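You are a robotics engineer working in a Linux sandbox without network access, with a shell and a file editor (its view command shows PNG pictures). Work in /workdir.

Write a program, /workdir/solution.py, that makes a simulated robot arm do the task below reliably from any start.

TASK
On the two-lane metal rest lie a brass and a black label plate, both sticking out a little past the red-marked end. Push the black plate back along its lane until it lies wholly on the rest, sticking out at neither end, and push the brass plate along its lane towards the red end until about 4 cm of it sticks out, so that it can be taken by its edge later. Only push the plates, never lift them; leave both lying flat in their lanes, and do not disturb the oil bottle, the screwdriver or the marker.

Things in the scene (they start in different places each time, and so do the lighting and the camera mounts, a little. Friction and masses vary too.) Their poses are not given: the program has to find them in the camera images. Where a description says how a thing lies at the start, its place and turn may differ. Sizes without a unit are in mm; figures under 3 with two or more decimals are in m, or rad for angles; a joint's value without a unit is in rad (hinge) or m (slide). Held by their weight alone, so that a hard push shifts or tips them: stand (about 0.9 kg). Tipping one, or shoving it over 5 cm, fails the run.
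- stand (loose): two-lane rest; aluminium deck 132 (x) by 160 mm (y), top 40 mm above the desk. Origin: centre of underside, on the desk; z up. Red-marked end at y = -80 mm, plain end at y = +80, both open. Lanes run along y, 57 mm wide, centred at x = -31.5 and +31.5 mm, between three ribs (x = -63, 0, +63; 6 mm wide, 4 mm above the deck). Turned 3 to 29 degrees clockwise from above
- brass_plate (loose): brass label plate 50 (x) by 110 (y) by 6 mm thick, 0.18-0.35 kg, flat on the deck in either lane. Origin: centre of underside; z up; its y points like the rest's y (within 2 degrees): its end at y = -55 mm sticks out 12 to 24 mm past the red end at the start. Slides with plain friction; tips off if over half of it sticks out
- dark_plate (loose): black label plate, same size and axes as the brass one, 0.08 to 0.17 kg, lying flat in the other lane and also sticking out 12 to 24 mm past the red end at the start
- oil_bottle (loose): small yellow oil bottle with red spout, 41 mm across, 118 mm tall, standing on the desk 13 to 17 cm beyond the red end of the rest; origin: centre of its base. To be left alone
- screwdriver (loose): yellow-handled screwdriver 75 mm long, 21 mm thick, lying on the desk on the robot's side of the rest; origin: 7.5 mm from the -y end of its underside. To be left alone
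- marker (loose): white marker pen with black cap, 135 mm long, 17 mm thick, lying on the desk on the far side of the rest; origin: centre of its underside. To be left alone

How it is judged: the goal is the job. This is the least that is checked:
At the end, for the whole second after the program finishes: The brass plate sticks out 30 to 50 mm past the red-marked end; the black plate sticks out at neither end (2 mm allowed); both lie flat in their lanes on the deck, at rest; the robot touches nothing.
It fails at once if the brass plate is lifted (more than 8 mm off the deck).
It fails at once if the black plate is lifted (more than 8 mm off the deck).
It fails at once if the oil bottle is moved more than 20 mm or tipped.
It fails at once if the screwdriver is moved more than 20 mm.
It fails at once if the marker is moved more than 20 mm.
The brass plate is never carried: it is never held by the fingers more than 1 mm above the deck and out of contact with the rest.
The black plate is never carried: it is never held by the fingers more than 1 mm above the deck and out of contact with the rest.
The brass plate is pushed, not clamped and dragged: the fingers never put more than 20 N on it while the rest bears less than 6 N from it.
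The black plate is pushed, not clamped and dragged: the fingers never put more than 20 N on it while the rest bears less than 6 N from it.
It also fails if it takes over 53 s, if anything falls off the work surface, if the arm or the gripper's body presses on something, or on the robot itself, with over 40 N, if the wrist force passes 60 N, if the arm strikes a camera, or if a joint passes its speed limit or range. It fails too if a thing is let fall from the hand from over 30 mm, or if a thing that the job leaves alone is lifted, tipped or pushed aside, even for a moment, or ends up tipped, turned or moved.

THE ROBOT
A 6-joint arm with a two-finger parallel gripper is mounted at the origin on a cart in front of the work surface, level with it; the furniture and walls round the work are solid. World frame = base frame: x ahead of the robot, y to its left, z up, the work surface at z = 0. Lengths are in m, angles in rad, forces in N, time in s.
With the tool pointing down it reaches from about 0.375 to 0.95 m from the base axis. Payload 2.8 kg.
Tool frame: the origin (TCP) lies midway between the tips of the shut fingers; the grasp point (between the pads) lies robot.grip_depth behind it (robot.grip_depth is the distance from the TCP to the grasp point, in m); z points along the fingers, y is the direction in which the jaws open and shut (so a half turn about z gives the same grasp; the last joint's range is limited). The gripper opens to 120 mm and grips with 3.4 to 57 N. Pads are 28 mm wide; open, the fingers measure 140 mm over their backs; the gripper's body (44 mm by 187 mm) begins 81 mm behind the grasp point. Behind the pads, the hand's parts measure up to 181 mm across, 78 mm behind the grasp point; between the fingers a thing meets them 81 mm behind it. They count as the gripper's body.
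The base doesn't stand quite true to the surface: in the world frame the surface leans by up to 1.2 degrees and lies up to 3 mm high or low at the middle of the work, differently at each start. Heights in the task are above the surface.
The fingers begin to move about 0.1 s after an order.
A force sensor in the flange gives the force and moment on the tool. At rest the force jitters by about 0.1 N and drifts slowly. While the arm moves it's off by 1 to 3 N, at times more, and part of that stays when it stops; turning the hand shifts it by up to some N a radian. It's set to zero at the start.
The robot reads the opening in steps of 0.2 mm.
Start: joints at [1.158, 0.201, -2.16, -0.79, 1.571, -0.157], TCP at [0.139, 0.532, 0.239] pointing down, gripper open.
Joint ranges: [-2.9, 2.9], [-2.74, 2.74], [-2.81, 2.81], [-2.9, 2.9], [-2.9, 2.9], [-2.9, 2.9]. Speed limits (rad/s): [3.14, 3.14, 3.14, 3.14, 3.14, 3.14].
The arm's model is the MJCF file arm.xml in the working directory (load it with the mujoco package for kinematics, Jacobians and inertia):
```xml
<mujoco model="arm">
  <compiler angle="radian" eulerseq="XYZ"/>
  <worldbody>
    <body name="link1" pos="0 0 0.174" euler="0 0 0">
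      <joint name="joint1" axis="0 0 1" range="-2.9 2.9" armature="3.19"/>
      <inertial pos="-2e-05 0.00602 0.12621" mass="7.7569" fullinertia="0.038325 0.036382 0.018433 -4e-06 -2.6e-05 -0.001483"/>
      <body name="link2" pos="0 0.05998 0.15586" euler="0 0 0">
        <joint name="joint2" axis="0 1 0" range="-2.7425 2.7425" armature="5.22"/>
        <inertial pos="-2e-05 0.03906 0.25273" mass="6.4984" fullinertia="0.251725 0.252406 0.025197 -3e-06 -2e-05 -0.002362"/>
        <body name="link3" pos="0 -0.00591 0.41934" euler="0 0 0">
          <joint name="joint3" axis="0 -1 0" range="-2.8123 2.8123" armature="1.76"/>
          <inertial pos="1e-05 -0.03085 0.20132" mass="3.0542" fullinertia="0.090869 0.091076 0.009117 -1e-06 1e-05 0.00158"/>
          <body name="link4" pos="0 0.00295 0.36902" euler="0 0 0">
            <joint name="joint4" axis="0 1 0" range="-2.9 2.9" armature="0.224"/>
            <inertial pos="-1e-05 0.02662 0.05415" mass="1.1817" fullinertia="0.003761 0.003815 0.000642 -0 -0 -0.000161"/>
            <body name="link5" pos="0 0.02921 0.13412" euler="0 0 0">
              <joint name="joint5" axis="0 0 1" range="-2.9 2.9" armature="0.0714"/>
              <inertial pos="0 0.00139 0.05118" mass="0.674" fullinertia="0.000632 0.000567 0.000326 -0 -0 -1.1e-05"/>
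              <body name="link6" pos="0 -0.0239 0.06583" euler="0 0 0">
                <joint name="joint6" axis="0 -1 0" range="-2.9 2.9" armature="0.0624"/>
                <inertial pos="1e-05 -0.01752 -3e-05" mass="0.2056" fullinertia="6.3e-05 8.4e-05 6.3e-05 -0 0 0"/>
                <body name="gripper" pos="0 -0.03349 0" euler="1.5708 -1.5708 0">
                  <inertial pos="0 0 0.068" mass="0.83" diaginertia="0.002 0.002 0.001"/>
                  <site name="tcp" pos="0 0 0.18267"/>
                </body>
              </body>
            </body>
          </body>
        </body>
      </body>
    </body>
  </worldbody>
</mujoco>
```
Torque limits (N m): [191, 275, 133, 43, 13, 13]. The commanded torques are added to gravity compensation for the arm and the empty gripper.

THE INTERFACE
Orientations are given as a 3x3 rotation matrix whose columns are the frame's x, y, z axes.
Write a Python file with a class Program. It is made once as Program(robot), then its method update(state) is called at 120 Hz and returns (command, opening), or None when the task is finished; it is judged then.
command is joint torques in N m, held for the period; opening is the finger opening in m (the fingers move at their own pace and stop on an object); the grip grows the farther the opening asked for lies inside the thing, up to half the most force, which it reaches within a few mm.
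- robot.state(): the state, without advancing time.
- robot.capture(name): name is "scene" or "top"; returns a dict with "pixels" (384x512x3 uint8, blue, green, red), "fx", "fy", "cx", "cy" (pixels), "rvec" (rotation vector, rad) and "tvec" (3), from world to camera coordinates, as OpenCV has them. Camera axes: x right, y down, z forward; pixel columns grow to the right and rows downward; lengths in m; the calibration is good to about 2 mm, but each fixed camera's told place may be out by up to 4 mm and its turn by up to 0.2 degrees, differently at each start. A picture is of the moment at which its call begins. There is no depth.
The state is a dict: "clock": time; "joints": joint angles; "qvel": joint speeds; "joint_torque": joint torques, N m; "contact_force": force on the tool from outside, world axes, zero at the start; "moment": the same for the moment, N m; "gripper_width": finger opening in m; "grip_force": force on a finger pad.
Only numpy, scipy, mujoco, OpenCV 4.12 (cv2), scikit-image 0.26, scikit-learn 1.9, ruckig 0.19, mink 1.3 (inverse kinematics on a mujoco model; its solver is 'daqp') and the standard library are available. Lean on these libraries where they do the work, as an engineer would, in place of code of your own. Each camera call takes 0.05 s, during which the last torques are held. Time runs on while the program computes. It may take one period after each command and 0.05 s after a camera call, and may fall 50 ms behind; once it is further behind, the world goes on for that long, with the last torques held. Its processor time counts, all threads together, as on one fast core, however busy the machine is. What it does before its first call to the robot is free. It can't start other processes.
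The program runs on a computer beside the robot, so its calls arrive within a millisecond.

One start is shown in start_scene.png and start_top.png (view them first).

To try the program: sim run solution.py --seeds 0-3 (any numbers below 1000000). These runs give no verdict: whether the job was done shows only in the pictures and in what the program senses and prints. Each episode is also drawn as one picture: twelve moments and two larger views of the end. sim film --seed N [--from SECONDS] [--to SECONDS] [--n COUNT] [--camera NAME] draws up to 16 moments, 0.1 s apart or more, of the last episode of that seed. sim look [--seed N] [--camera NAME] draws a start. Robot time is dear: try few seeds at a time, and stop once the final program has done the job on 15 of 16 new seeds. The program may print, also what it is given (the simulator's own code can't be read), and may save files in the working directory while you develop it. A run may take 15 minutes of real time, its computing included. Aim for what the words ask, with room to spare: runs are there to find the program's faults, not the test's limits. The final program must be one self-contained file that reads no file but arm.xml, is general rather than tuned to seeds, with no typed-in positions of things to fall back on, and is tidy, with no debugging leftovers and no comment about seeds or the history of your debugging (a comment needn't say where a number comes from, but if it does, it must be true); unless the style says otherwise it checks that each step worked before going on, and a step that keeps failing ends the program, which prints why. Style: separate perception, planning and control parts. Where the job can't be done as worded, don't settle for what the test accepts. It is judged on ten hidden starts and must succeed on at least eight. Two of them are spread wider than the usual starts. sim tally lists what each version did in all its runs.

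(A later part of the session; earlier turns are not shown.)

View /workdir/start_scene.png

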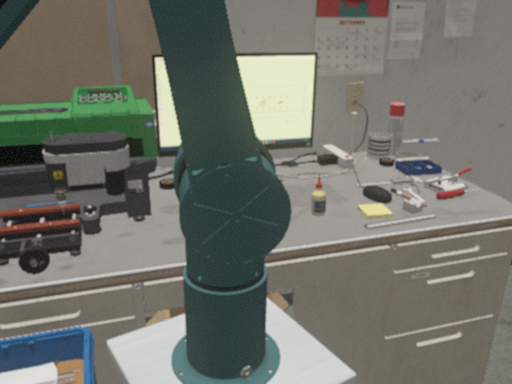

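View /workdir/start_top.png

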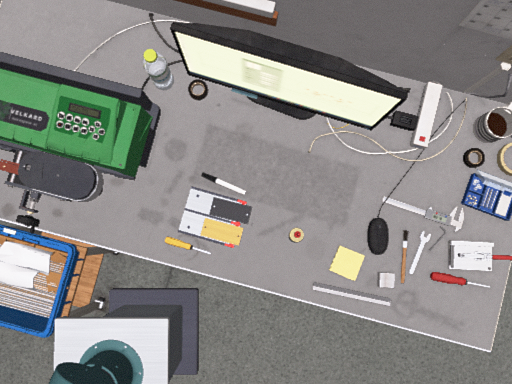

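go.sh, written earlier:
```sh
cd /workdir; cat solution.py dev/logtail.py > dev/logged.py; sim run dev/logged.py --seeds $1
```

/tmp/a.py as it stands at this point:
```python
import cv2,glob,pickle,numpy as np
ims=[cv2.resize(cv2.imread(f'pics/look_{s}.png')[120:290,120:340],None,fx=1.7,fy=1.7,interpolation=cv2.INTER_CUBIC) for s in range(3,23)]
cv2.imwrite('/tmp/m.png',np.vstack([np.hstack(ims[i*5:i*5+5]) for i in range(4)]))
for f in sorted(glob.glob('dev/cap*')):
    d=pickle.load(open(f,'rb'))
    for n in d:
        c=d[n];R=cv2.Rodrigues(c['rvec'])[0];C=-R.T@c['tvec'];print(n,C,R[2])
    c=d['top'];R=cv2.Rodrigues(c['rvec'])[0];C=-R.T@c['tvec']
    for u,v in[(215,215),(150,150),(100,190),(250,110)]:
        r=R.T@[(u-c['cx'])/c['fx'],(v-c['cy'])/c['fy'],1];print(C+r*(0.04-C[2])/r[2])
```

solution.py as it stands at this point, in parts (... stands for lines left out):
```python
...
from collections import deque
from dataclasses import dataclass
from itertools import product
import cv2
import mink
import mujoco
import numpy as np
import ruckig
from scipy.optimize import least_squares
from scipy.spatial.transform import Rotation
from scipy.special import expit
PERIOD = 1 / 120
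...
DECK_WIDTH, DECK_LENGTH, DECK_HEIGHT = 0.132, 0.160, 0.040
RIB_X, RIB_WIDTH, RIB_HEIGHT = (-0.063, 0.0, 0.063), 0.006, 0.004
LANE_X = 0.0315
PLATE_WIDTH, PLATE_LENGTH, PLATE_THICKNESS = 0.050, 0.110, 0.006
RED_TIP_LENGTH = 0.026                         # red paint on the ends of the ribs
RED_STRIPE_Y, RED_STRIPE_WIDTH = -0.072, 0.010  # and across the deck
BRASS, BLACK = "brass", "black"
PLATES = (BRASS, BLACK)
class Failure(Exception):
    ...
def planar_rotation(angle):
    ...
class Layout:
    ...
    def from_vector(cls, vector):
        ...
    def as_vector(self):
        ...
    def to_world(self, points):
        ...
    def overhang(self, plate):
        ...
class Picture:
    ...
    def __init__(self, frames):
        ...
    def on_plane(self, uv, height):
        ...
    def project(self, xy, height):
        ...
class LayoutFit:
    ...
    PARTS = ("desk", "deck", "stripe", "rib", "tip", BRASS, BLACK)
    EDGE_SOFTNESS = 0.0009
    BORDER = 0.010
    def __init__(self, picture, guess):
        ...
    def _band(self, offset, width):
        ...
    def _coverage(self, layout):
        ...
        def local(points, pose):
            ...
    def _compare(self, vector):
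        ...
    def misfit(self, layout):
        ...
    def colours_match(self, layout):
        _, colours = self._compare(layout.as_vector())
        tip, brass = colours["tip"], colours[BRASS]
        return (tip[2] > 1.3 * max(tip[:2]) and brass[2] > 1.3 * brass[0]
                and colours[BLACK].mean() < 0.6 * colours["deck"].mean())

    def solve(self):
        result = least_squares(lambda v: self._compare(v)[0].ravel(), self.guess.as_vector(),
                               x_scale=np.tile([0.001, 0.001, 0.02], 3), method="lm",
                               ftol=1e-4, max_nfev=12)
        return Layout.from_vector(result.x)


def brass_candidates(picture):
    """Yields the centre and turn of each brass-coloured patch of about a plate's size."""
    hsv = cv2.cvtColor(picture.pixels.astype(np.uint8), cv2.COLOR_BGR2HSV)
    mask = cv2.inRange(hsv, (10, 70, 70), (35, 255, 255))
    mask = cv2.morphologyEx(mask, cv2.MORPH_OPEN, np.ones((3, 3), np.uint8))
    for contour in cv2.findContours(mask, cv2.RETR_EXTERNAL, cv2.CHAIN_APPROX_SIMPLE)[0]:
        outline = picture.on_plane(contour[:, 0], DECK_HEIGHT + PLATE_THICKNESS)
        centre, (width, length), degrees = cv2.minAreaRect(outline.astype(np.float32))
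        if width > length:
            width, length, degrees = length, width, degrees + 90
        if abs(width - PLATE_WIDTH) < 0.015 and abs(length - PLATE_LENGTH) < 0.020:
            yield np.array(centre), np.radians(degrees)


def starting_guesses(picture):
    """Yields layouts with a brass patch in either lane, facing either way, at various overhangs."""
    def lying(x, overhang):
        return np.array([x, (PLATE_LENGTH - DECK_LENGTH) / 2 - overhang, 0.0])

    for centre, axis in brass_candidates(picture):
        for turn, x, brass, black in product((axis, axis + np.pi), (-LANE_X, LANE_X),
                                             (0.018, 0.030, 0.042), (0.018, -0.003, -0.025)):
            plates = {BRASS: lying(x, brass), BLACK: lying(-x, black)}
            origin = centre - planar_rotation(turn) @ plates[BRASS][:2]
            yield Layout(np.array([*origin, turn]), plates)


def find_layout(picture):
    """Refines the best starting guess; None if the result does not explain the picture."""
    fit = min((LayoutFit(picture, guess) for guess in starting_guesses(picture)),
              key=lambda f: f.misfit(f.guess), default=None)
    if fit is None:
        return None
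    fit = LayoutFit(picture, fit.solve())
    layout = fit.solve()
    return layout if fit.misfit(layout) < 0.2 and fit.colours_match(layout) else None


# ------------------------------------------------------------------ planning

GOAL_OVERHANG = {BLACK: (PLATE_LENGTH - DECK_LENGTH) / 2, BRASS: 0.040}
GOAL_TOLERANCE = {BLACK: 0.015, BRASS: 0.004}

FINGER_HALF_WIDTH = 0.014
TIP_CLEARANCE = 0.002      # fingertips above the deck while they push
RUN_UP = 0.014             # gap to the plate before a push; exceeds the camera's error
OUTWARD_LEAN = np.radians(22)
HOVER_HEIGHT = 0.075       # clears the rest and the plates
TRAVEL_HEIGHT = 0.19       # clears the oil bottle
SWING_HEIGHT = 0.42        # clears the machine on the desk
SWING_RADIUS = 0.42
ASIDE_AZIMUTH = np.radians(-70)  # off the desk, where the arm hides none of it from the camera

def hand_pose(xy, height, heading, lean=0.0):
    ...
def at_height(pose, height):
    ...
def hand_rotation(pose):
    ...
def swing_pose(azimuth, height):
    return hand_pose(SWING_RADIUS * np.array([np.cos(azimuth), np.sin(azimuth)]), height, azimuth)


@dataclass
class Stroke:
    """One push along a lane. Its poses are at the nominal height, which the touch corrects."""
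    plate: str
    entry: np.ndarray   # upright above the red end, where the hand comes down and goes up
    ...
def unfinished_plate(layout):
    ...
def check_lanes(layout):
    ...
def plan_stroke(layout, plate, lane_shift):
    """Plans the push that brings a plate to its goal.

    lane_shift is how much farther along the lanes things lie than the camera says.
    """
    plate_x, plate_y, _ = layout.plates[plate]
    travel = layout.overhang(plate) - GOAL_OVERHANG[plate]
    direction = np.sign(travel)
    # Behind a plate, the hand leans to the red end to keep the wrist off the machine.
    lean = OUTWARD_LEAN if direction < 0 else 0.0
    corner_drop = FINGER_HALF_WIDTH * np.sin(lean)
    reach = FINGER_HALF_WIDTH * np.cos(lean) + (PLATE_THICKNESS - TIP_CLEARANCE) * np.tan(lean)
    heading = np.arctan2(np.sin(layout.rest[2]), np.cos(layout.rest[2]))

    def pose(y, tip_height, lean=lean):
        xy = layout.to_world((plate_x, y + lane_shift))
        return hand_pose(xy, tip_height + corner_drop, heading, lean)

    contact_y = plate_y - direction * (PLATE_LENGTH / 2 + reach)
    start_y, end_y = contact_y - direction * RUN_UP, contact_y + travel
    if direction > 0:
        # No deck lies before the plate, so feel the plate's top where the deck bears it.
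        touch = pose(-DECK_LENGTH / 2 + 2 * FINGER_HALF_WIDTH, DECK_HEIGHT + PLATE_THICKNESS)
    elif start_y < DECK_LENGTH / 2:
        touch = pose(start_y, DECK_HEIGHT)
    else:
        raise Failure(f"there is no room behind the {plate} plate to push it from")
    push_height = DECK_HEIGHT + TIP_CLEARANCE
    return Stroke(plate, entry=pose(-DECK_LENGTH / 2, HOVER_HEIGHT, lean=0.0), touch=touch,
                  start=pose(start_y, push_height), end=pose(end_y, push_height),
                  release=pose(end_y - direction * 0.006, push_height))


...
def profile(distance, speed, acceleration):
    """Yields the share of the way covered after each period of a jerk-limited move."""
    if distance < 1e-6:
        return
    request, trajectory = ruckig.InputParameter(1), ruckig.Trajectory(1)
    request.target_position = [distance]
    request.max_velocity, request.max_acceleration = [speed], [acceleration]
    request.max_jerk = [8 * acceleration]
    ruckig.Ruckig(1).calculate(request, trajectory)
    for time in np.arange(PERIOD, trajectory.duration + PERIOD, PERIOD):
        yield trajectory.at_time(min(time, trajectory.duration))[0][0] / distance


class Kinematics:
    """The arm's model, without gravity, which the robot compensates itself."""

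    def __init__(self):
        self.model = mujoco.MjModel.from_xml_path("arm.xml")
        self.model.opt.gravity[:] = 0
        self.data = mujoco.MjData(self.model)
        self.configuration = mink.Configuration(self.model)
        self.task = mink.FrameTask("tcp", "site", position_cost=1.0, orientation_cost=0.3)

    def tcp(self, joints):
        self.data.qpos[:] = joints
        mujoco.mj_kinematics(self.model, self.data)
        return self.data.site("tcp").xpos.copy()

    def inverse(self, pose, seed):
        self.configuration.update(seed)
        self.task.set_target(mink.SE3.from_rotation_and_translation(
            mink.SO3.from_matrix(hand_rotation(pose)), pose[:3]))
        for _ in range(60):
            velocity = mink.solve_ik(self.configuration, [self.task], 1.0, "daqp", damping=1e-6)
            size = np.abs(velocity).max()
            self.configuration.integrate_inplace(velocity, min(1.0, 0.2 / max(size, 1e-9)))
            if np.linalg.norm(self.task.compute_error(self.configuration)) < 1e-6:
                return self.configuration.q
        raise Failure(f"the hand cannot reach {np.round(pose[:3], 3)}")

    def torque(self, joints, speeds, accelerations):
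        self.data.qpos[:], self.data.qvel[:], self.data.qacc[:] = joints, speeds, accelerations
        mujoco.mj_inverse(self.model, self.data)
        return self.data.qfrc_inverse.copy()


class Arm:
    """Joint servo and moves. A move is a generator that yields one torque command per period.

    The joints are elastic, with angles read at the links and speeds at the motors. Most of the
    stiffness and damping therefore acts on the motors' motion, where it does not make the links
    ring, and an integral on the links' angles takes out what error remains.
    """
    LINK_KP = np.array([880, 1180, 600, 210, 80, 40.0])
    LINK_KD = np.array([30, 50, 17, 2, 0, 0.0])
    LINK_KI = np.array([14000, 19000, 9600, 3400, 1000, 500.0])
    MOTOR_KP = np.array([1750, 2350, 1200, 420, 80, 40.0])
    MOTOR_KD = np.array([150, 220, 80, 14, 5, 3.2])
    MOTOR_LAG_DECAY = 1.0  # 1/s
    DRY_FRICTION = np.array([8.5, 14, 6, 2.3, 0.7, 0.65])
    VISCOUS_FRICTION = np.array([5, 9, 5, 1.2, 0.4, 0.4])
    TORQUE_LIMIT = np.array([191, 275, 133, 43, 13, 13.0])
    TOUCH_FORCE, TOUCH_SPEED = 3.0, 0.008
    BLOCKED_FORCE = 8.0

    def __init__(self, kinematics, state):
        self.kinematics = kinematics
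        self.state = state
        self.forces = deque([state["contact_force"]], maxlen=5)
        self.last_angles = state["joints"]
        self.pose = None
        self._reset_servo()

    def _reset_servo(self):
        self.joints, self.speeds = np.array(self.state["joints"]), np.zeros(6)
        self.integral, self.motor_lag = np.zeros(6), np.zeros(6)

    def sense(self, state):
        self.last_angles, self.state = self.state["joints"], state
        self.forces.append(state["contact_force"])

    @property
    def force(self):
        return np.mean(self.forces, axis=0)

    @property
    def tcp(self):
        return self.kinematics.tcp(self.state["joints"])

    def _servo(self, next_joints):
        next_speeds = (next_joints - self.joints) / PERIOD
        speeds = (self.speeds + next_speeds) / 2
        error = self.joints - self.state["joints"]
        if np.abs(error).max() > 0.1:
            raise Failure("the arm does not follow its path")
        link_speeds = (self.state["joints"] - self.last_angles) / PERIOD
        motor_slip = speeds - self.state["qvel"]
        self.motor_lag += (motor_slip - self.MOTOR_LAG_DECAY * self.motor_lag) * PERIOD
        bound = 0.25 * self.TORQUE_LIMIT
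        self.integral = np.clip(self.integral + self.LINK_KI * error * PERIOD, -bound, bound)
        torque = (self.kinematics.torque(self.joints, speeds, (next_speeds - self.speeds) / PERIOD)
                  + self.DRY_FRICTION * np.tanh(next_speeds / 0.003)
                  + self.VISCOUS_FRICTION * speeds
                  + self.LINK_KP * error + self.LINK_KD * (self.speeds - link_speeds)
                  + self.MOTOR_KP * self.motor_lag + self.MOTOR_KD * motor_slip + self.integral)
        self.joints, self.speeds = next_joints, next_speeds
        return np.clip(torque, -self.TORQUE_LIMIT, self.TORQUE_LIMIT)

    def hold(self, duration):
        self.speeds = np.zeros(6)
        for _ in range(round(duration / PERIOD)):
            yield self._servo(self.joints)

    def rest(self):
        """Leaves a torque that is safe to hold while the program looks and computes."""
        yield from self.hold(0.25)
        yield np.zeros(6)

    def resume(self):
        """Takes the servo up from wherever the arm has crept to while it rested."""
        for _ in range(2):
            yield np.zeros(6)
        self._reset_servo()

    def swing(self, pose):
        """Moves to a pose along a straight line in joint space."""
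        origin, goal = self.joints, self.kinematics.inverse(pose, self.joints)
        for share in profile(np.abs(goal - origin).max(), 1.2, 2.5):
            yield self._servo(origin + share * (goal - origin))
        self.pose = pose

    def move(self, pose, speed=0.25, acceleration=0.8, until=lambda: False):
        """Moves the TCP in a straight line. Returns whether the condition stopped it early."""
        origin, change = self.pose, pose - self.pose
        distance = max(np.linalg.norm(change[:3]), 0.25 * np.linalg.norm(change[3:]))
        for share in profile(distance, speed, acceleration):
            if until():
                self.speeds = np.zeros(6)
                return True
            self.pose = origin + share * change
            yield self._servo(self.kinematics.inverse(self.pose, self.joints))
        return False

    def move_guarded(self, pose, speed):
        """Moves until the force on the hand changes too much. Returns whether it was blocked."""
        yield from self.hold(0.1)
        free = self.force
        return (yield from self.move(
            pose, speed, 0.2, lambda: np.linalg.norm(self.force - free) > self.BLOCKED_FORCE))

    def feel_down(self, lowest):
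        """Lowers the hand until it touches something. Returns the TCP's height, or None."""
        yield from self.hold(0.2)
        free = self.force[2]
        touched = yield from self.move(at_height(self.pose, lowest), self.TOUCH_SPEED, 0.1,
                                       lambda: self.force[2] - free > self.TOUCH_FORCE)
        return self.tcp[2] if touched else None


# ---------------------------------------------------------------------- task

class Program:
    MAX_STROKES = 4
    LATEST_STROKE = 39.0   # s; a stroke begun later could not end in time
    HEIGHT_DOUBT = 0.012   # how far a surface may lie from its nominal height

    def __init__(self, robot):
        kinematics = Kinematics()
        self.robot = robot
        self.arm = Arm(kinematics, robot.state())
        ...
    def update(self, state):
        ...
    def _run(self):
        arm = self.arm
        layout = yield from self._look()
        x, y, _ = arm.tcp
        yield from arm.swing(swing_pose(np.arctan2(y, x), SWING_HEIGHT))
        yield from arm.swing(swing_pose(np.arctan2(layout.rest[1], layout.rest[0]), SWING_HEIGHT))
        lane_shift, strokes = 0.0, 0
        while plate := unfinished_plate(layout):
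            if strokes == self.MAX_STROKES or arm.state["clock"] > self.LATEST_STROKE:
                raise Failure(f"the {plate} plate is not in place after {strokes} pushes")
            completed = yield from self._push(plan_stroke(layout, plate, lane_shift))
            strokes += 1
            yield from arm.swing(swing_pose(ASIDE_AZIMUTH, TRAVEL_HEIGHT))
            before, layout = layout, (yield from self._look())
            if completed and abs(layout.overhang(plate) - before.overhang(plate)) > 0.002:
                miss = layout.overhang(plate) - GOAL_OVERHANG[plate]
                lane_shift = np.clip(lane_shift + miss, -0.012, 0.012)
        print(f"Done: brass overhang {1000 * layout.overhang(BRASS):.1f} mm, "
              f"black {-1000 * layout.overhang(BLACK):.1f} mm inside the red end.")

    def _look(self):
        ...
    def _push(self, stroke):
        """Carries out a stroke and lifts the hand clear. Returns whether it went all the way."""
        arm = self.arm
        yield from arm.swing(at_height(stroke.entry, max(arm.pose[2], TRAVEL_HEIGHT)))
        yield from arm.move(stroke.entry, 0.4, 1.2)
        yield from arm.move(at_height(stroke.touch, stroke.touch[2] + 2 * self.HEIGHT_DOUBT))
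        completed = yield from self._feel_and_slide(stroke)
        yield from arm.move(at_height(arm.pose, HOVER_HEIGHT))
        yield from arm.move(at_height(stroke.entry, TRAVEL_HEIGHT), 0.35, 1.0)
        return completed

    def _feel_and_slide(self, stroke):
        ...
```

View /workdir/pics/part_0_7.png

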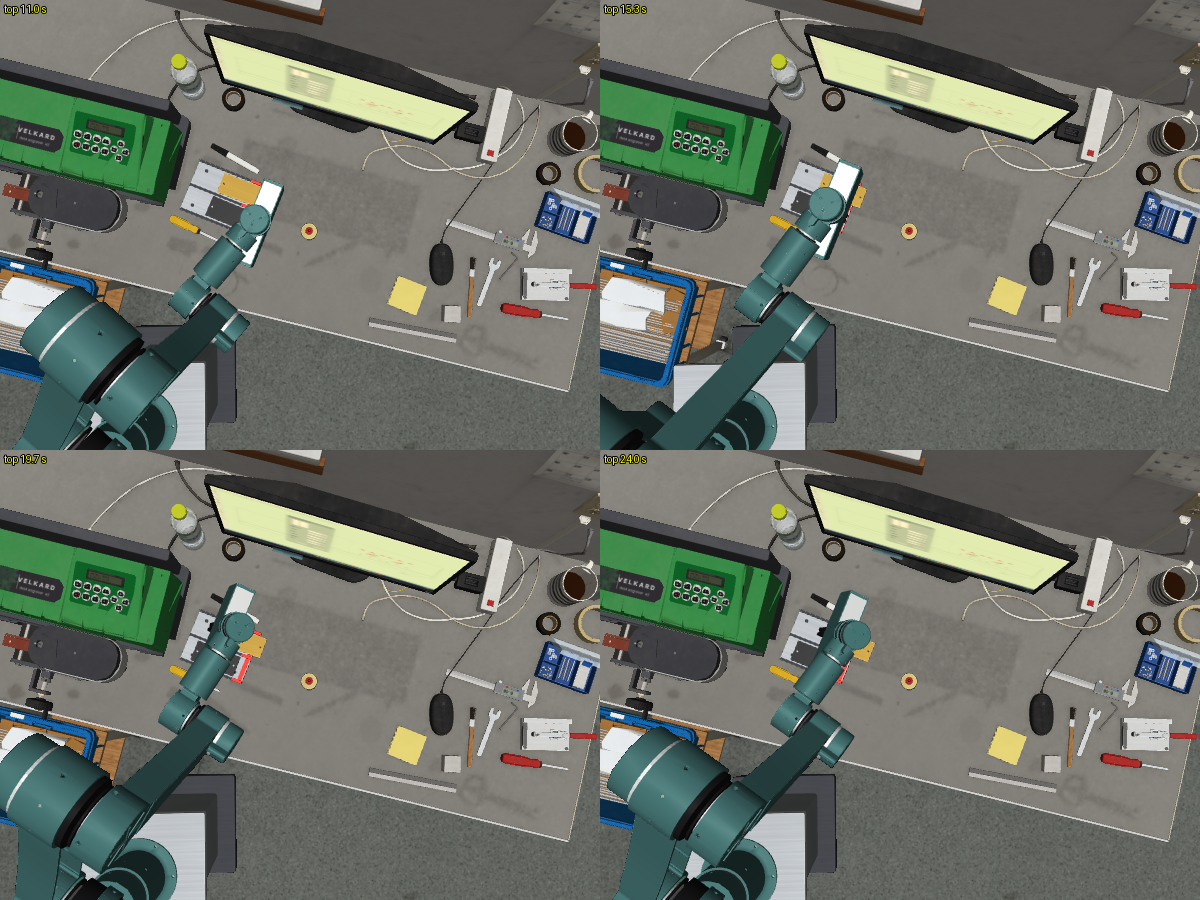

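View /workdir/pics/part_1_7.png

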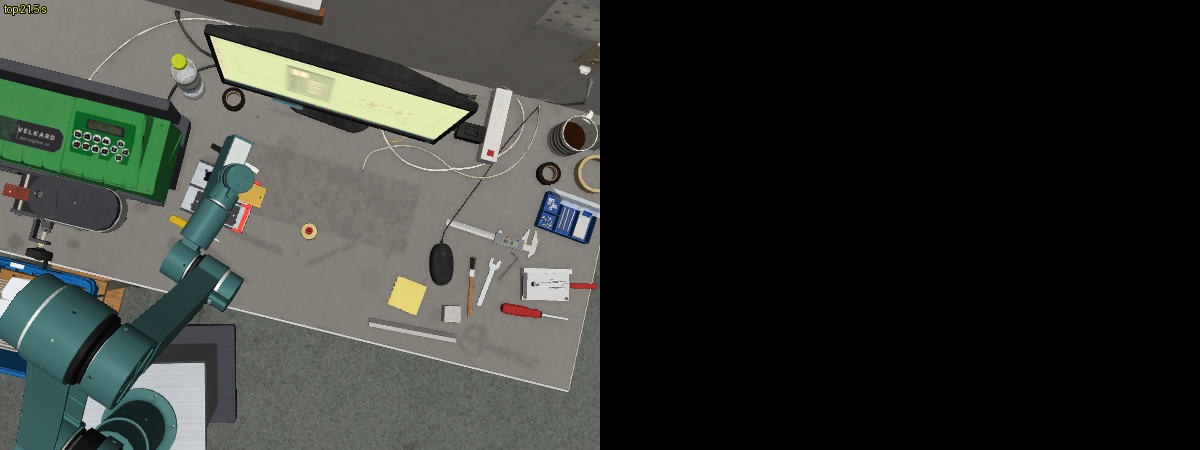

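```bash
cd /workdir; python - <<'E'
s=open('solution.py').read()
def rep(a,b):
    global s
    assert s.count(a)==1,a
    s=s.replace(a,b)
rep("def brass_candidates(picture):","def brass_candidates(picture, least_saturation):")
rep("(10, 70, 70), (35, 255, 255)","(8, least_saturation, 50), (40, 255, 255)")
rep("def starting_guesses(picture):","def starting_guesses(picture, least_saturation):")
rep("in brass_candidates(picture):","in brass_candidates(picture, least_saturation):")
a=s.index("def find_layout");b=s.index("# ------------------------------------------------------------------ planning")
s=s[:a]+'''def find_layout(picture):
    """Refines the best starting guess; None if no result explains the picture."""
    for least_saturation in (80, 110, 50, 140):
        fit = min((LayoutFit(picture, g) for g in starting_guesses(picture, least_saturation)),
                  key=lambda f: f.misfit(f.guess), default=None)
        if fit is not None:
            fit = LayoutFit(picture, fit.solve())
            layout = fit.solve()
            if fit.misfit(layout) < 0.25 and fit.colours_match(layout):
                return layout
    return None


'''+s[b:]
rep("tip[2] > 1.3 * max(tip[:2]) and brass[2] > 1.3 * brass[0]","tip[2] > 1.2 * max(tip[:2]) and brass[2] > 1.15 * brass[0]")
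rep('''RUN_UP = 0.014             # gap to the plate before a push; exceeds the camera's error
''','')
rep('''GOAL_TOLERANCE = {BLACK: 0.015, BRASS: 0.004}
''','''GOAL_TOLERANCE = {BLACK: 0.015, BRASS: 0.004}
# Gap to the plate before a push. Black is pushed before the camera's error is known.
RUN_UP = {BLACK: 0.020, BRASS: 0.012}
''')
rep("direction * RUN_UP,","direction * RUN_UP[plate],")
rep("TIP_CLEARANCE = 0.002      #","TIP_CLEARANCE = 0.0023     #")
rep('''        touched = yield from self.move(at_height(self.pose, lowest), self.TOUCH_SPEED, 0.1,
                                       lambda: self.force[2] - free > self.TOUCH_FORCE)
        return self.tcp[2] if touched else None
''','''        while (yield from self.move(at_height(self.pose, lowest), self.TOUCH_SPEED, 0.1,
                                    lambda: self.force[2] - free > self.TOUCH_FORCE)):
            # The sensor errs while the arm moves; a real touch lasts once it has stopped.
            yield from self.hold(0.15)
            if self.force[2] - free > 0.7 * self.TOUCH_FORCE:
                return self.tcp[2]
        return None
''')
rep('''    MAX_STROKES = 4
    LATEST_STROKE = 39.0   # s; a stroke begun later could not end in time
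    HEIGHT_DOUBT = 0.012 ''','''    LATEST_STROKE = 37.0   # s; a stroke begun later might not end in time
    HEIGHT_DOUBT = 0.014 ''')
rep('strokes == self.MAX_STROKES or ','')
rep("stroke.touch[2] + 2 * self.HEIGHT_DOUBT","stroke.touch[2] + self.HEIGHT_DOUBT + 0.010")
rep("    plate: str\n","    plate: str\n")
open('solution.py','w').write(s)
E
cat > dev/stress.py <<'E'
import sys;sys.path.insert(0,'.')
from solution import *
import glob,pickle
np.set_printoptions(precision=2,suppress=True,linewidth=150)
caps=[pickle.load(open(f,'rb'))['top'] for f in sorted(glob.glob('dev/cap*'))]
caps+=[dict(caps[3],pixels=cv2.imread(f'pics/look_{s}.png')) for s in range(3,23)]
for f in glob.glob('dev/log_*'):caps+=pickle.load(open(f,'rb'))[1][2::2]
rng=np.random.default_rng(0);D=[];fails=0
for c in caps:
    L0=find_layout(Picture([c]))
    for k in range(4):
        g=rng.uniform(.5,1.35)*rng.uniform(.85,1.15,3)
        px=np.clip(255*(c['pixels']/255)**rng.uniform(.8,1.25)*g+rng.normal(0,4,c['pixels'].shape),0,255).astype(np.uint8)
        L=find_layout(Picture([dict(c,pixels=px)]))
        if L is None:print('fail',g);continue
        D.append([1e3*(L.overhang(p)-L0.overhang(p)) for p in PLATES]+[*1e3*(L.rest-L0.rest)[:2]])
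print(len(D),np.abs(D).max(0))
K=Kinematics();Q=[];zmin=1
for x,y,th,lane in product((.36,.63),(-.44,-.14),(5,-38),(-1,1)):
    L=Layout(np.array([x,y,np.radians(th)]),{BRASS:np.array([lane*LANE_X,-.037,0]),BLACK:np.array([-lane*LANE_X,-.049,0])})
    q=np.array([1.158, 0.201, -2.16, -0.79, 1.571, -0.157]);P=[swing_pose(1.315,.42),swing_pose(np.arctan2(y,x),.42)]
    for p in(BLACK,BRASS):
        s=plan_stroke(L,p,0);P+=[at_height(s.entry,P[-1][2]),s.entry,s.touch,s.start,s.end,at_height(s.entry,.19),swing_pose(ASIDE_AZIMUTH,.19)]
    for i,p in enumerate(P):
        q0=q;q=K.inverse(p,q);Q.append(q)
        if i in(8,9,15):zmin=min(zmin,*[K.tcp(q0+a*(q-q0))[2] for a in np.linspace(0,1,9)])
print(np.min(Q,0),np.max(Q,0),zmin)
E
OMP_NUM_THREADS=1 python dev/stress.py; sh dev/go.sh 1-4
```

```text
fail [1.1  0.85 0.94]
fail [0.95 0.77 0.95]
110 [0.84 0.66 0.17 0.32]
seed 1: ran (31.27 s, 0.33 s of it while the program computed)
  peaks (forces smoothed over 0.04 s; joint_speed as a share of its limit): {'wrist_N': 5.16, 'joint_speed': 0.4}
  printed:
    look 0.0-0.5 [520.3, -211.0, 355.8, 31.8, -48.3, -0.1, -31.5, -43.7, 0.2] over [23.3, 18.7] creep 0.0002
    look 17.9-18.5 [520.4, -210.9, 355.8, 31.7, -48.4, -0.1, -31.6, 4.1, 0.1] over [23.4, -29.1] creep 0.0000
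    look 29.5-30.0 [520.4, -210.9, 355.8, 32.6, -64.7, 1.1, -31.6, 4.1, 0.1] over [39.7, -29.1] creep 0.0000
    Done: brass overhang 39.7 mm, black 29.1 mm inside the red end.
    /workdir/dev/log_1799224953828.pkl
seed 2: ran (31.12 s, 0.39 s of it while the program computed)
  peaks (forces smoothed over 0.04 s; joint_speed as a share of its limit): {'wrist_N': 4.15, 'joint_speed': 0.38}
  printed:
    look 0.0-0.5 [536.5, -298.7, 333.6, 31.1, -41.6, -1.7, -31.1, -40.7, -0.9] over [16.6, 15.7] creep 0.0002
    look 17.8-18.4 [536.3, -299.1, 333.7, 31.0, -41.1, -1.8, -32.4, 3.0, 0.3] over [16.1, -28.0] creep 0.0000
    look 29.3-29.8 [536.2, -299.1, 333.6, 32.2, -65.4, -0.4, -32.3, 3.1, 0.3] over [40.4, -28.1] creep 0.0000
    Done: brass overhang 40.4 mm, black 28.1 mm inside the red end.
    /workdir/dev/log_1799224953863.pkl
seed 3: ran (31.74 s, 0.36 s of it while the program computed)
  peaks (forces smoothed over 0.04 s; joint_speed as a share of its limit): {'wrist_N': 4.82, 'joint_speed': 0.49}
  printed:
    look 0.0-0.4 [414.6, -257.3, 346.4, 31.8, -47.5, -1.3, -32.5, -44.0, 0.2] over [22.5, 19.0] creep 0.0002
    look 18.5-19.0 [414.6, -257.3, 346.4, 31.8, -47.5, -1.3, -32.4, -4.0, 0.2] over [22.5, -21.0] creep 0.0000
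    look 29.9-30.4 [414.6, -257.3, 346.4, 32.0, -65.1, -0.7, -32.4, -4.0, 0.3] over [40.1, -21.0] creep 0.0000
    Done: brass overhang 40.1 mm, black 21.0 mm inside the red end.
    /workdir/dev/log_1799224953913.pkl
seed 4: ran (30.46 s, 0.32 s of it while the program computed)
  peaks (forces smoothed over 0.04 s; joint_speed as a share of its limit): {'wrist_N': 4.3, 'joint_speed': 0.38}
  printed:
    look 0.0-0.5 [507.4, -316.5, 333.3, 32.4, -42.3, -1.4, -31.0, -44.5, -0.1] over [17.3, 19.5] creep 0.0002
    look 17.6-18.1 [507.3, -316.6, 333.3, 32.3, -42.1, -1.4, -30.6, 1.8, 0.1] over [17.1, -26.8] creep 0.0000
    look 28.7-29.2 [507.3, -316.6, 333.3, 34.1, -65.2, 0.6, -30.6, 1.8, 0.1] over [40.2, -26.8] creep 0.0001
    Done: brass overhang 40.2 mm, black 26.8 mm inside the red end.
    /workdir/dev/log_1799224953887.pkl
seed 1 drawn, picture: /workdir/pics/film_10_1.png
seed 2 drawn, picture: /workdir/pics/film_10_2.png
seed 3 drawn, picture: /workdir/pics/film_10_3.png
seed 4 drawn, picture: /workdir/pics/film_10_4.png
4 run
Traceback (most recent call last):
  File "/workdir/dev/stress.py", line 25, in <module>
    q0=q;q=K.inverse(p,q);Q.append(q)
           ~~~~~~~~~^^^^^
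  File "/workdir/solution.py", line 333, in inverse
    raise Failure(f"the hand cannot reach {np.round(pose[:3], 3)}")
solution.Failure: the hand cannot reach [ 0.29 -0.18  0.08]
```

```bash
cd /workdir; python - <<'E'
s=open('dev/stress.py').read()
s=s.replace("if L is None:print('fail',g);continue","""if L is None:
            P=Picture([dict(c,pixels=px)]);f=LayoutFit(P,L0);col=f._compare(L0.as_vector())[1]
            print('fail',g,f.misfit(L0),f.colours_match(L0),col['brass'],cv2.cvtColor(np.uint8([[col['brass'].clip(0,255)]]),cv2.COLOR_BGR2HSV),[len(list(brass_candidates(P,s))) for s in(80,110,50,140)]);continue""").replace("(.36,.63),(-.44,-.14)","(.40,.63),(-.44,-.18)")
open('dev/stress.py','w').write(s)
E
OMP_NUM_THREADS=1 python dev/stress.py
cat > dev/sum.py <<'E'
import pickle,glob,sys,numpy as np
np.set_printoptions(precision=1,suppress=True,linewidth=170)
for f in sorted(glob.glob('dev/log_*'))[-int(sys.argv[1]):]:
    L=pickle.load(open(f,'rb'))[0];zd=L[:,21];v=np.linalg.norm(np.gradient(L[:,19:21],axis=0),axis=1)*120
    w=(zd<.06)&(abs(np.gradient(zd))<1e-7)&(abs(v-.025)<1e-4);i=np.nonzero(w)[0];o=[]
    for seg in np.split(i,np.nonzero(np.diff(i)>20)[0]+1):
        if len(seg)>20:
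            e=1e3*(L[seg,18]-zd[seg]);F=L[seg,13:16]-L[seg[0]-20:seg[0],13:16].mean(0)
            o.append('z %.1f err %.1f..%.1f Fmax %.1f'%(1e3*zd[seg[0]],e.min(),e.max(),np.linalg.norm(F,axis=1).max()))
    print(o,'maxerr %.3f'%abs(L[5:,1:7]-L[5:,7:13]).max())
E
python dev/sum.py 4
```

```text
fail [1.1  0.85 0.94] 0.08656328807867261 True [131.59 155.32 209.68] [[[  9  95 209]]] [0, 0, 0, 0]
fail [0.95 0.77 0.95] 0.04691230985072296 True [103.73 133.86 205.76] [[[  9 127 205]]] [0, 0, 0, 0]
142 [0.84 0.66 0.17 0.32]
[-1.43 -0.44 -2.68 -1.84  1.57  0.37] [ 1.11  1.15 -0.84  0.03  1.95  1.78] 0.18999961075281557
['z 42.3 err -0.9..0.2 Fmax 1.7', 'z 45.9 err 0.0..1.6 Fmax 3.5'] maxerr 0.007
['z 42.5 err -1.0..0.5 Fmax 2.0', 'z 48.1 err -0.2..0.3 Fmax 2.3'] maxerr 0.007
['z 45.8 err -0.9..0.5 Fmax 2.0', 'z 49.3 err -0.8..0.4 Fmax 3.1'] maxerr 0.007
['z 38.1 err -0.8..0.4 Fmax 2.3', 'z 44.7 err -0.5..0.2 Fmax 2.3'] maxerr 0.007
```

```bash
cd /workdir; python - <<'E'
s=open('solution.py').read()
a="    hsv = cv2.cvtColor(picture.pixels.astype(np.uint8), cv2.COLOR_BGR2HSV)\n"
assert a in s
s=s.replace(a,"""    grey = np.median(picture.pixels[::8, ::8], axis=(0, 1))
    balanced = cv2.convertScaleAbs(picture.pixels * (grey.min() / grey))
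    hsv = cv2.cvtColor(balanced, cv2.COLOR_BGR2HSV)
""")
open('solution.py','w').write(s)
E
OMP_NUM_THREADS=1 python dev/stress.py
for e in 0.008:5 -0.008:6; do cat solution.py dev/logtail.py > dev/inject.py; cat >> dev/inject.py <<E
_ps=plan_stroke;_n=[0]
def plan_stroke(layout,plate,shift):
    if plate==BRASS:
        _n[0]+=1
        return _ps(layout,plate,shift-(${e%:*})*1)
    return _ps(layout,plate,shift)
E
sim run dev/inject.py --seeds ${e#*:}; done; python dev/sum.py 2
```

```text
144 [0.84 0.66 0.17 0.32]
[-1.43 -0.44 -2.68 -1.84  1.57  0.37] [ 1.11  1.15 -0.84  0.03  1.95  1.78] 0.18999961075281557
seed 5: ran (41.98 s, 0.7 s of it while the program computed)
  peaks (forces smoothed over 0.04 s; joint_speed as a share of its limit): {'wrist_N': 6.43, 'joint_speed': 0.45}
  printed:
    look 0.0-0.7 [417.2, -220.6, 338.7, -32.6, -44.5, -1.6, 30.4, -37.0, -1.0] over [19.5, 12.0] creep 0.0002
    look 17.6-18.1 [417.2, -220.7, 338.6, -32.6, -44.4, -1.6, 29.6, 0.8, 0.2] over [19.4, -25.8] creep 0.0000
    look 28.5-28.9 [417.2, -220.7, 338.6, -31.6, -73.3, -0.1, 29.6, 0.8, 0.2] over [48.3, -25.8] creep 0.0000
    look 40.2-40.7 [417.2, -220.7, 338.6, -31.6, -64.9, -0.1, 29.6, 0.8, 0.2] over [39.9, -25.8] creep 0.0000
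    Done: brass overhang 39.9 mm, black 25.8 mm inside the red end.
    /workdir/dev/log_1799225226104.pkl
seed 5 drawn, picture: /workdir/pics/film_11_5.png
1 run
seed 6: ran (40.31 s, 0.53 s of it while the program computed)
  peaks (forces smoothed over 0.04 s; joint_speed as a share of its limit): {'wrist_N': 5.38, 'joint_speed': 0.39}
  printed:
    look 0.0-0.5 [431.3, -287.7, 341.1, -30.3, -41.4, -0.5, 32.0, -47.5, 1.3] over [16.4, 22.5] creep 0.0002
    look 17.8-18.3 [431.2, -287.8, 341.1, -30.2, -41.2, -0.5, 33.2, -0.5, 0.4] over [16.2, -24.5] creep 0.0000
    look 28.6-29.0 [431.1, -287.8, 341.1, -28.9, -57.5, 0.6, 33.2, -0.5, 0.4] over [32.5, -24.5] creep 0.0000
    look 38.5-39.0 [431.1, -287.8, 341.1, -29.2, -64.8, 0.4, 33.2, -0.5, 0.4] over [39.8, -24.5] creep 0.0000
    Done: brass overhang 39.8 mm, black 24.5 mm inside the red end.
    /workdir/dev/log_1799225309696.pkl
seed 6 drawn, picture: /workdir/pics/film_12_6.png
1 run
['z 43.4 err -0.9..0.5 Fmax 1.4', 'z 49.5 err -0.1..0.5 Fmax 2.6', 'z 43.8 err -0.0..0.5 Fmax 2.5'] maxerr 0.008
['z 45.7 err -0.9..0.3 Fmax 1.7', 'z 51.2 err -0.4..0.6 Fmax 2.3', 'z 51.2 err -0.3..0.2 Fmax 1.5'] maxerr 0.006
```

```bash
cd /workdir; sed -n '1,40p;195,530p' solution.py; awk 'length>100' solution.py
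```

```bash
cd /workdir; sim run solution.py --seeds 1000-1007
```

```text
"""Pushes the black plate wholly onto the rest and the brass plate 4 cm out past its red end.

Perception fits a drawing of the rest and the plates to the top camera's picture. Planning turns
that layout into strokes of the shut fingers. Control carries them out, finding each stroke's
height by touch. After every stroke the arm moves aside and the result is measured.
"""
from collections import deque
from dataclasses import dataclass
from itertools import product

import cv2
import mink
import mujoco
import numpy as np
import ruckig
from scipy.optimize import least_squares
from scipy.spatial.transform import Rotation
from scipy.special import expit

PERIOD = 1 / 120

# Geometry of the rest and the plates (m).
DECK_WIDTH, DECK_LENGTH, DECK_HEIGHT = 0.132, 0.160, 0.040
RIB_X, RIB_WIDTH, RIB_HEIGHT = (-0.063, 0.0, 0.063), 0.006, 0.004
LANE_X = 0.0315
PLATE_WIDTH, PLATE_LENGTH, PLATE_THICKNESS = 0.050, 0.110, 0.006
RED_TIP_LENGTH = 0.026                         # red paint on the ends of the ribs
RED_STRIPE_Y, RED_STRIPE_WIDTH = -0.072, 0.010  # and across the deck
BRASS, BLACK = "brass", "black"
PLATES = (BRASS, BLACK)


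class Failure(Exception):
    """A step that cannot be completed; the message says why."""


def planar_rotation(angle):
    c, s = np.cos(angle), np.sin(angle)
    return np.array([[c, -s], [s, c]])

            fit = LayoutFit(picture, fit.solve())
            layout = fit.solve()
            if fit.misfit(layout) < 0.25 and fit.colours_match(layout):
                return layout
    return None


# ------------------------------------------------------------------ planning

GOAL_OVERHANG = {BLACK: (PLATE_LENGTH - DECK_LENGTH) / 2, BRASS: 0.040}
GOAL_TOLERANCE = {BLACK: 0.015, BRASS: 0.004}
# Gap to the plate before a push. Black is pushed before the camera's error is known.
RUN_UP = {BLACK: 0.020, BRASS: 0.012}

FINGER_HALF_WIDTH = 0.014
TIP_CLEARANCE = 0.0023     # fingertips above the deck while they push
OUTWARD_LEAN = np.radians(22)
HOVER_HEIGHT = 0.075       # clears the rest and the plates
TRAVEL_HEIGHT = 0.19       # clears the oil bottle
SWING_HEIGHT = 0.42        # clears the machine on the desk
SWING_RADIUS = 0.42
ASIDE_AZIMUTH = np.radians(-70)  # off the desk, where the arm hides none of it from the camera


def hand_pose(xy, height, heading, lean=0.0):
    """A TCP pose: x, y, z, the direction in which the jaws open, and the lean about that axis."""
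    return np.array([*xy, height, heading, lean])


def at_height(pose, height):
    return hand_pose(pose[:2], height, *pose[3:])


def hand_rotation(pose):
    pointing_down = np.array([[0, -1, 0], [-1, 0, 0], [0, 0, -1.0]])
    return Rotation.from_euler("ZX", pose[3:]).as_matrix() @ pointing_down


def swing_pose(azimuth, height):
    return hand_pose(SWING_RADIUS * np.array([np.cos(azimuth), np.sin(azimuth)]), height, azimuth)


@dataclass
class Stroke:
    """One push along a lane. Its poses are at the nominal height, which the touch corrects."""
    plate: str
    entry: np.ndarray   # upright above the red end, where the hand comes down and goes up
    touch: np.ndarray   # fingertips resting on the surface whose height is felt
    start: np.ndarray
    end: np.ndarray
    release: np.ndarray


def unfinished_plate(layout):
    """The next plate to push. Black is first: its wide tolerance absorbs the camera's error."""
    for plate in (BLACK, BRASS):
        if abs(layout.overhang(plate) - GOAL_OVERHANG[plate]) > GOAL_TOLERANCE[plate]:
            return plate
    return None


def check_lanes(layout):
    for plate, (x, _, turn) in layout.plates.items():
        if abs(abs(x) - LANE_X) > 0.006 or abs(turn) > np.radians(6):
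            raise Failure(f"the {plate} plate is not in its lane")


def plan_stroke(layout, plate, lane_shift):
    """Plans the push that brings a plate to its goal.

    lane_shift is how much farther along the lanes things lie than the camera says.
    """
    plate_x, plate_y, _ = layout.plates[plate]
    travel = layout.overhang(plate) - GOAL_OVERHANG[plate]
    direction = np.sign(travel)
    # Behind a plate, the hand leans to the red end to keep the wrist off the machine.
    lean = OUTWARD_LEAN if direction < 0 else 0.0
    corner_drop = FINGER_HALF_WIDTH * np.sin(lean)
    reach = FINGER_HALF_WIDTH * np.cos(lean) + (PLATE_THICKNESS - TIP_CLEARANCE) * np.tan(lean)
    heading = np.arctan2(np.sin(layout.rest[2]), np.cos(layout.rest[2]))

    def pose(y, tip_height, lean=lean):
        xy = layout.to_world((plate_x, y + lane_shift))
        return hand_pose(xy, tip_height + corner_drop, heading, lean)

    contact_y = plate_y - direction * (PLATE_LENGTH / 2 + reach)
    start_y, end_y = contact_y - direction * RUN_UP[plate], contact_y + travel
    if direction > 0:
        # No deck lies before the plate, so feel the plate's top where the deck bears it.
        touch = pose(-DECK_LENGTH / 2 + 2 * FINGER_HALF_WIDTH, DECK_HEIGHT + PLATE_THICKNESS)
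    elif start_y < DECK_LENGTH / 2:
        touch = pose(start_y, DECK_HEIGHT)
    else:
        raise Failure(f"there is no room behind the {plate} plate to push it from")
    push_height = DECK_HEIGHT + TIP_CLEARANCE
    return Stroke(plate, entry=pose(-DECK_LENGTH / 2, HOVER_HEIGHT, lean=0.0), touch=touch,
                  start=pose(start_y, push_height), end=pose(end_y, push_height),
                  release=pose(end_y - direction * 0.006, push_height))


# ------------------------------------------------------------------- control

def profile(distance, speed, acceleration):
    """Yields the share of the way covered after each period of a jerk-limited move."""
    if distance < 1e-6:
        return
    request, trajectory = ruckig.InputParameter(1), ruckig.Trajectory(1)
    request.target_position = [distance]
    request.max_velocity, request.max_acceleration = [speed], [acceleration]
    request.max_jerk = [8 * acceleration]
    ruckig.Ruckig(1).calculate(request, trajectory)
    for time in np.arange(PERIOD, trajectory.duration + PERIOD, PERIOD):
        yield trajectory.at_time(min(time, trajectory.duration))[0][0] / distance


class Kinematics:
    """The arm's model, without gravity, which the robot compensates itself."""

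    def __init__(self):
        self.model = mujoco.MjModel.from_xml_path("arm.xml")
        self.model.opt.gravity[:] = 0
        self.data = mujoco.MjData(self.model)
        self.configuration = mink.Configuration(self.model)
        self.task = mink.FrameTask("tcp", "site", position_cost=1.0, orientation_cost=0.3)

    def tcp(self, joints):
        self.data.qpos[:] = joints
        mujoco.mj_kinematics(self.model, self.data)
        return self.data.site("tcp").xpos.copy()

    def inverse(self, pose, seed):
        self.configuration.update(seed)
        self.task.set_target(mink.SE3.from_rotation_and_translation(
            mink.SO3.from_matrix(hand_rotation(pose)), pose[:3]))
        for _ in range(60):
            velocity = mink.solve_ik(self.configuration, [self.task], 1.0, "daqp", damping=1e-6)
            size = np.abs(velocity).max()
            self.configuration.integrate_inplace(velocity, min(1.0, 0.2 / max(size, 1e-9)))
            if np.linalg.norm(self.task.compute_error(self.configuration)) < 1e-6:
                return self.configuration.q
        raise Failure(f"the hand cannot reach {np.round(pose[:3], 3)}")

    def torque(self, joints, speeds, accelerations):
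        self.data.qpos[:], self.data.qvel[:], self.data.qacc[:] = joints, speeds, accelerations
        mujoco.mj_inverse(self.model, self.data)
        return self.data.qfrc_inverse.copy()


class Arm:
    """Joint servo and moves. A move is a generator that yields one torque command per period.

    The joints are elastic, with angles read at the links and speeds at the motors. Most of the
    stiffness and damping therefore acts on the motors' motion, where it does not make the links
    ring, and an integral on the links' angles takes out what error remains.
    """
    LINK_KP = np.array([880, 1180, 600, 210, 80, 40.0])
    LINK_KD = np.array([30, 50, 17, 2, 0, 0.0])
    LINK_KI = np.array([14000, 19000, 9600, 3400, 1000, 500.0])
    MOTOR_KP = np.array([1750, 2350, 1200, 420, 80, 40.0])
    MOTOR_KD = np.array([150, 220, 80, 14, 5, 3.2])
    MOTOR_LAG_DECAY = 1.0  # 1/s
    DRY_FRICTION = np.array([8.5, 14, 6, 2.3, 0.7, 0.65])
    VISCOUS_FRICTION = np.array([5, 9, 5, 1.2, 0.4, 0.4])
    TORQUE_LIMIT = np.array([191, 275, 133, 43, 13, 13.0])
    TOUCH_FORCE, TOUCH_SPEED = 3.0, 0.008
    BLOCKED_FORCE = 8.0

    def __init__(self, kinematics, state):
        self.kinematics = kinematics
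        self.state = state
        self.forces = deque([state["contact_force"]], maxlen=5)
        self.last_angles = state["joints"]
        self.pose = None
        self._reset_servo()

    def _reset_servo(self):
        self.joints, self.speeds = np.array(self.state["joints"]), np.zeros(6)
        self.integral, self.motor_lag = np.zeros(6), np.zeros(6)

    def sense(self, state):
        self.last_angles, self.state = self.state["joints"], state
        self.forces.append(state["contact_force"])

    @property
    def force(self):
        return np.mean(self.forces, axis=0)

    @property
    def tcp(self):
        return self.kinematics.tcp(self.state["joints"])

    def _servo(self, next_joints):
        next_speeds = (next_joints - self.joints) / PERIOD
        speeds = (self.speeds + next_speeds) / 2
        error = self.joints - self.state["joints"]
        if np.abs(error).max() > 0.1:
            raise Failure("the arm does not follow its path")
        link_speeds = (self.state["joints"] - self.last_angles) / PERIOD
        motor_slip = speeds - self.state["qvel"]
        self.motor_lag += (motor_slip - self.MOTOR_LAG_DECAY * self.motor_lag) * PERIOD
        bound = 0.25 * self.TORQUE_LIMIT
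        self.integral = np.clip(self.integral + self.LINK_KI * error * PERIOD, -bound, bound)
        torque = (self.kinematics.torque(self.joints, speeds, (next_speeds - self.speeds) / PERIOD)
                  + self.DRY_FRICTION * np.tanh(next_speeds / 0.003)
                  + self.VISCOUS_FRICTION * speeds
                  + self.LINK_KP * error + self.LINK_KD * (self.speeds - link_speeds)
                  + self.MOTOR_KP * self.motor_lag + self.MOTOR_KD * motor_slip + self.integral)
        self.joints, self.speeds = next_joints, next_speeds
        return np.clip(torque, -self.TORQUE_LIMIT, self.TORQUE_LIMIT)

    def hold(self, duration):
        self.speeds = np.zeros(6)
        for _ in range(round(duration / PERIOD)):
            yield self._servo(self.joints)

    def rest(self):
        """Leaves a torque that is safe to hold while the program looks and computes."""
        yield from self.hold(0.25)
        yield np.zeros(6)

    def resume(self):
        """Takes the servo up from wherever the arm has crept to while it rested."""
        for _ in range(2):
            yield np.zeros(6)
        self._reset_servo()

    def swing(self, pose):
        """Moves to a pose along a straight line in joint space."""
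        origin, goal = self.joints, self.kinematics.inverse(pose, self.joints)
        for share in profile(np.abs(goal - origin).max(), 1.2, 2.5):
            yield self._servo(origin + share * (goal - origin))
        self.pose = pose

    def move(self, pose, speed=0.25, acceleration=0.8, until=lambda: False):
        """Moves the TCP in a straight line. Returns whether the condition stopped it early."""
        origin, change = self.pose, pose - self.pose
        distance = max(np.linalg.norm(change[:3]), 0.25 * np.linalg.norm(change[3:]))
        for share in profile(distance, speed, acceleration):
            if until():
                self.speeds = np.zeros(6)
                return True
            self.pose = origin + share * change
            yield self._servo(self.kinematics.inverse(self.pose, self.joints))
        return False

    def move_guarded(self, pose, speed):
        """Moves until the force on the hand changes too much. Returns whether it was blocked."""
        yield from self.hold(0.1)
        free = self.force
        return (yield from self.move(
            pose, speed, 0.2, lambda: np.linalg.norm(self.force - free) > self.BLOCKED_FORCE))

    def feel_down(self, lowest):
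        """Lowers the hand until it touches something. Returns the TCP's height, or None."""
        yield from self.hold(0.2)
        free = self.force[2]
        while (yield from self.move(at_height(self.pose, lowest), self.TOUCH_SPEED, 0.1,
                                    lambda: self.force[2] - free > self.TOUCH_FORCE)):
            # The sensor errs while the arm moves; a real touch lasts once it has stopped.
            yield from self.hold(0.15)
            if self.force[2] - free > 0.7 * self.TOUCH_FORCE:
                return self.tcp[2]
        return None


# ---------------------------------------------------------------------- task

class Program:
    LATEST_STROKE = 37.0   # s; a stroke begun later might not end in time
    HEIGHT_DOUBT = 0.014   # how far a surface may lie from its nominal height

    def __init__(self, robot):
        kinematics = Kinematics()
        self.robot = robot
        self.arm = Arm(kinematics, robot.state())
        self.steps = self._run()

    def update(self, state):
        self.arm.sense(state)
        try:
            return next(self.steps), 0.0
        except StopIteration:
            return None
        except Failure as failure:
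            print(f"Stopped: {failure}.")
            return None

    def _run(self):
        arm = self.arm
        layout = yield from self._look()
        x, y, _ = arm.tcp
        yield from arm.swing(swing_pose(np.arctan2(y, x), SWING_HEIGHT))
        yield from arm.swing(swing_pose(np.arctan2(layout.rest[1], layout.rest[0]), SWING_HEIGHT))
        lane_shift, strokes = 0.0, 0
        while plate := unfinished_plate(layout):
            if arm.state["clock"] > self.LATEST_STROKE:
                raise Failure(f"the {plate} plate is not in place after {strokes} pushes")
            completed = yield from self._push(plan_stroke(layout, plate, lane_shift))
            strokes += 1
            yield from arm.swing(swing_pose(ASIDE_AZIMUTH, TRAVEL_HEIGHT))
            before, layout = layout, (yield from self._look())
            if completed and abs(layout.overhang(plate) - before.overhang(plate)) > 0.002:
                miss = layout.overhang(plate) - GOAL_OVERHANG[plate]
                lane_shift = np.clip(lane_shift + miss, -0.012, 0.012)
        print(f"Done: brass overhang {1000 * layout.overhang(BRASS):.1f} mm, "
              f"black {-1000 * layout.overhang(BLACK):.1f} mm inside the red end.")

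    def _look(self):
        """Measures the layout with the arm at rest."""
        for _ in range(3):
            yield from self.arm.rest()
            picture = Picture([self.robot.capture("top") for _ in range(2)])
            layout = find_layout(picture)
            yield from self.arm.resume()
            if layout is not None:
                check_lanes(layout)
                return layout
        raise Failure("the top camera does not show the rest with both plates")

    def _push(self, stroke):
        """Carries out a stroke and lifts the hand clear. Returns whether it went all the way."""
        arm = self.arm
        yield from arm.swing(at_height(stroke.entry, max(arm.pose[2], TRAVEL_HEIGHT)))
        yield from arm.move(stroke.entry, 0.4, 1.2)
        yield from arm.move(at_height(stroke.touch, stroke.touch[2] + self.HEIGHT_DOUBT + 0.010))
        completed = yield from self._feel_and_slide(stroke)
        yield from arm.move(at_height(arm.pose, HOVER_HEIGHT))
        yield from arm.move(at_height(stroke.entry, TRAVEL_HEIGHT), 0.35, 1.0)
        return completed

    def _feel_and_slide(self, stroke):
        arm = self.arm
        nominal = stroke.touch[2]
        yield from arm.move(at_height(stroke.touch, nominal + self.HEIGHT_DOUBT), 0.05, 0.4)
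        felt = yield from arm.feel_down(nominal - self.HEIGHT_DOUBT)
        if felt is None:
```

```text
seed 1000: ran (32.92 s, 0.35 s of it while the program computed)
  peaks (forces smoothed over 0.04 s; joint_speed as a share of its limit): {'wrist_N': 5.16, 'joint_speed': 0.51}
  printed:
    Done: brass overhang 40.4 mm, black 25.6 mm inside the red end.
seed 1001: ran (31.67 s, 0.36 s of it while the program computed)
  peaks (forces smoothed over 0.04 s; joint_speed as a share of its limit): {'wrist_N': 4.76, 'joint_speed': 0.38}
  printed:
    Done: brass overhang 40.8 mm, black 19.6 mm inside the red end.
seed 1002: ran (30.69 s, 0.27 s of it while the program computed)
  peaks (forces smoothed over 0.04 s; joint_speed as a share of its limit): {'wrist_N': 4.47, 'joint_speed': 0.38}
  printed:
    Done: brass overhang 41.2 mm, black 20.8 mm inside the red end.
seed 1003: ran (30.87 s, 0.27 s of it while the program computed)
  peaks (forces smoothed over 0.04 s; joint_speed as a share of its limit): {'wrist_N': 5.42, 'joint_speed': 0.38}
  printed:
    Done: brass overhang 40.3 mm, black 28.8 mm inside the red end.
seed 1004: ran (41.6 s, 0.62 s of it while the program computed)
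  peaks (forces smoothed over 0.04 s; joint_speed as a share of its limit): {'wrist_N': 5.17, 'joint_speed': 0.45}
  printed:
    Stopped: the brass plate is not in place after 3 pushes.
seed 1005: ran (32.34 s, 0.42 s of it while the program computed)
  peaks (forces smoothed over 0.04 s; joint_speed as a share of its limit): {'wrist_N': 4.55, 'joint_speed': 0.38}
  printed:
    Done: brass overhang 39.5 mm, black 18.9 mm inside the red end.
seed 1006: ran (30.5 s, 0.3 s of it while the program computed)
  peaks (forces smoothed over 0.04 s; joint_speed as a share of its limit): {'wrist_N': 4.66, 'joint_speed': 0.39}
  printed:
    Done: brass overhang 40.5 mm, black 28.7 mm inside the red end.
seed 1007: ran (32.25 s, 0.46 s of it while the program computed)
  peaks (forces smoothed over 0.04 s; joint_speed as a share of its limit): {'wrist_N': 3.98, 'joint_speed': 0.38}
  printed:
    Done: brass overhang 40.4 mm, black 23.5 mm inside the red end.
seed 1000 drawn, picture: /workdir/pics/film_20_1000.png
seed 1001 drawn, picture: /workdir/pics/film_20_1001.png
seed 1002 drawn, picture: /workdir/pics/film_20_1002.png
seed 1003 drawn, picture: /workdir/pics/film_20_1003.png
seed 1004 drawn, picture: /workdir/pics/film_20_1004.png
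seed 1005 drawn, picture: /workdir/pics/film_20_1005.png
seed 1006 drawn, picture: /workdir/pics/film_20_1006.png
seed 1007 drawn, picture: /workdir/pics/film_20_1007.png
8 run
```

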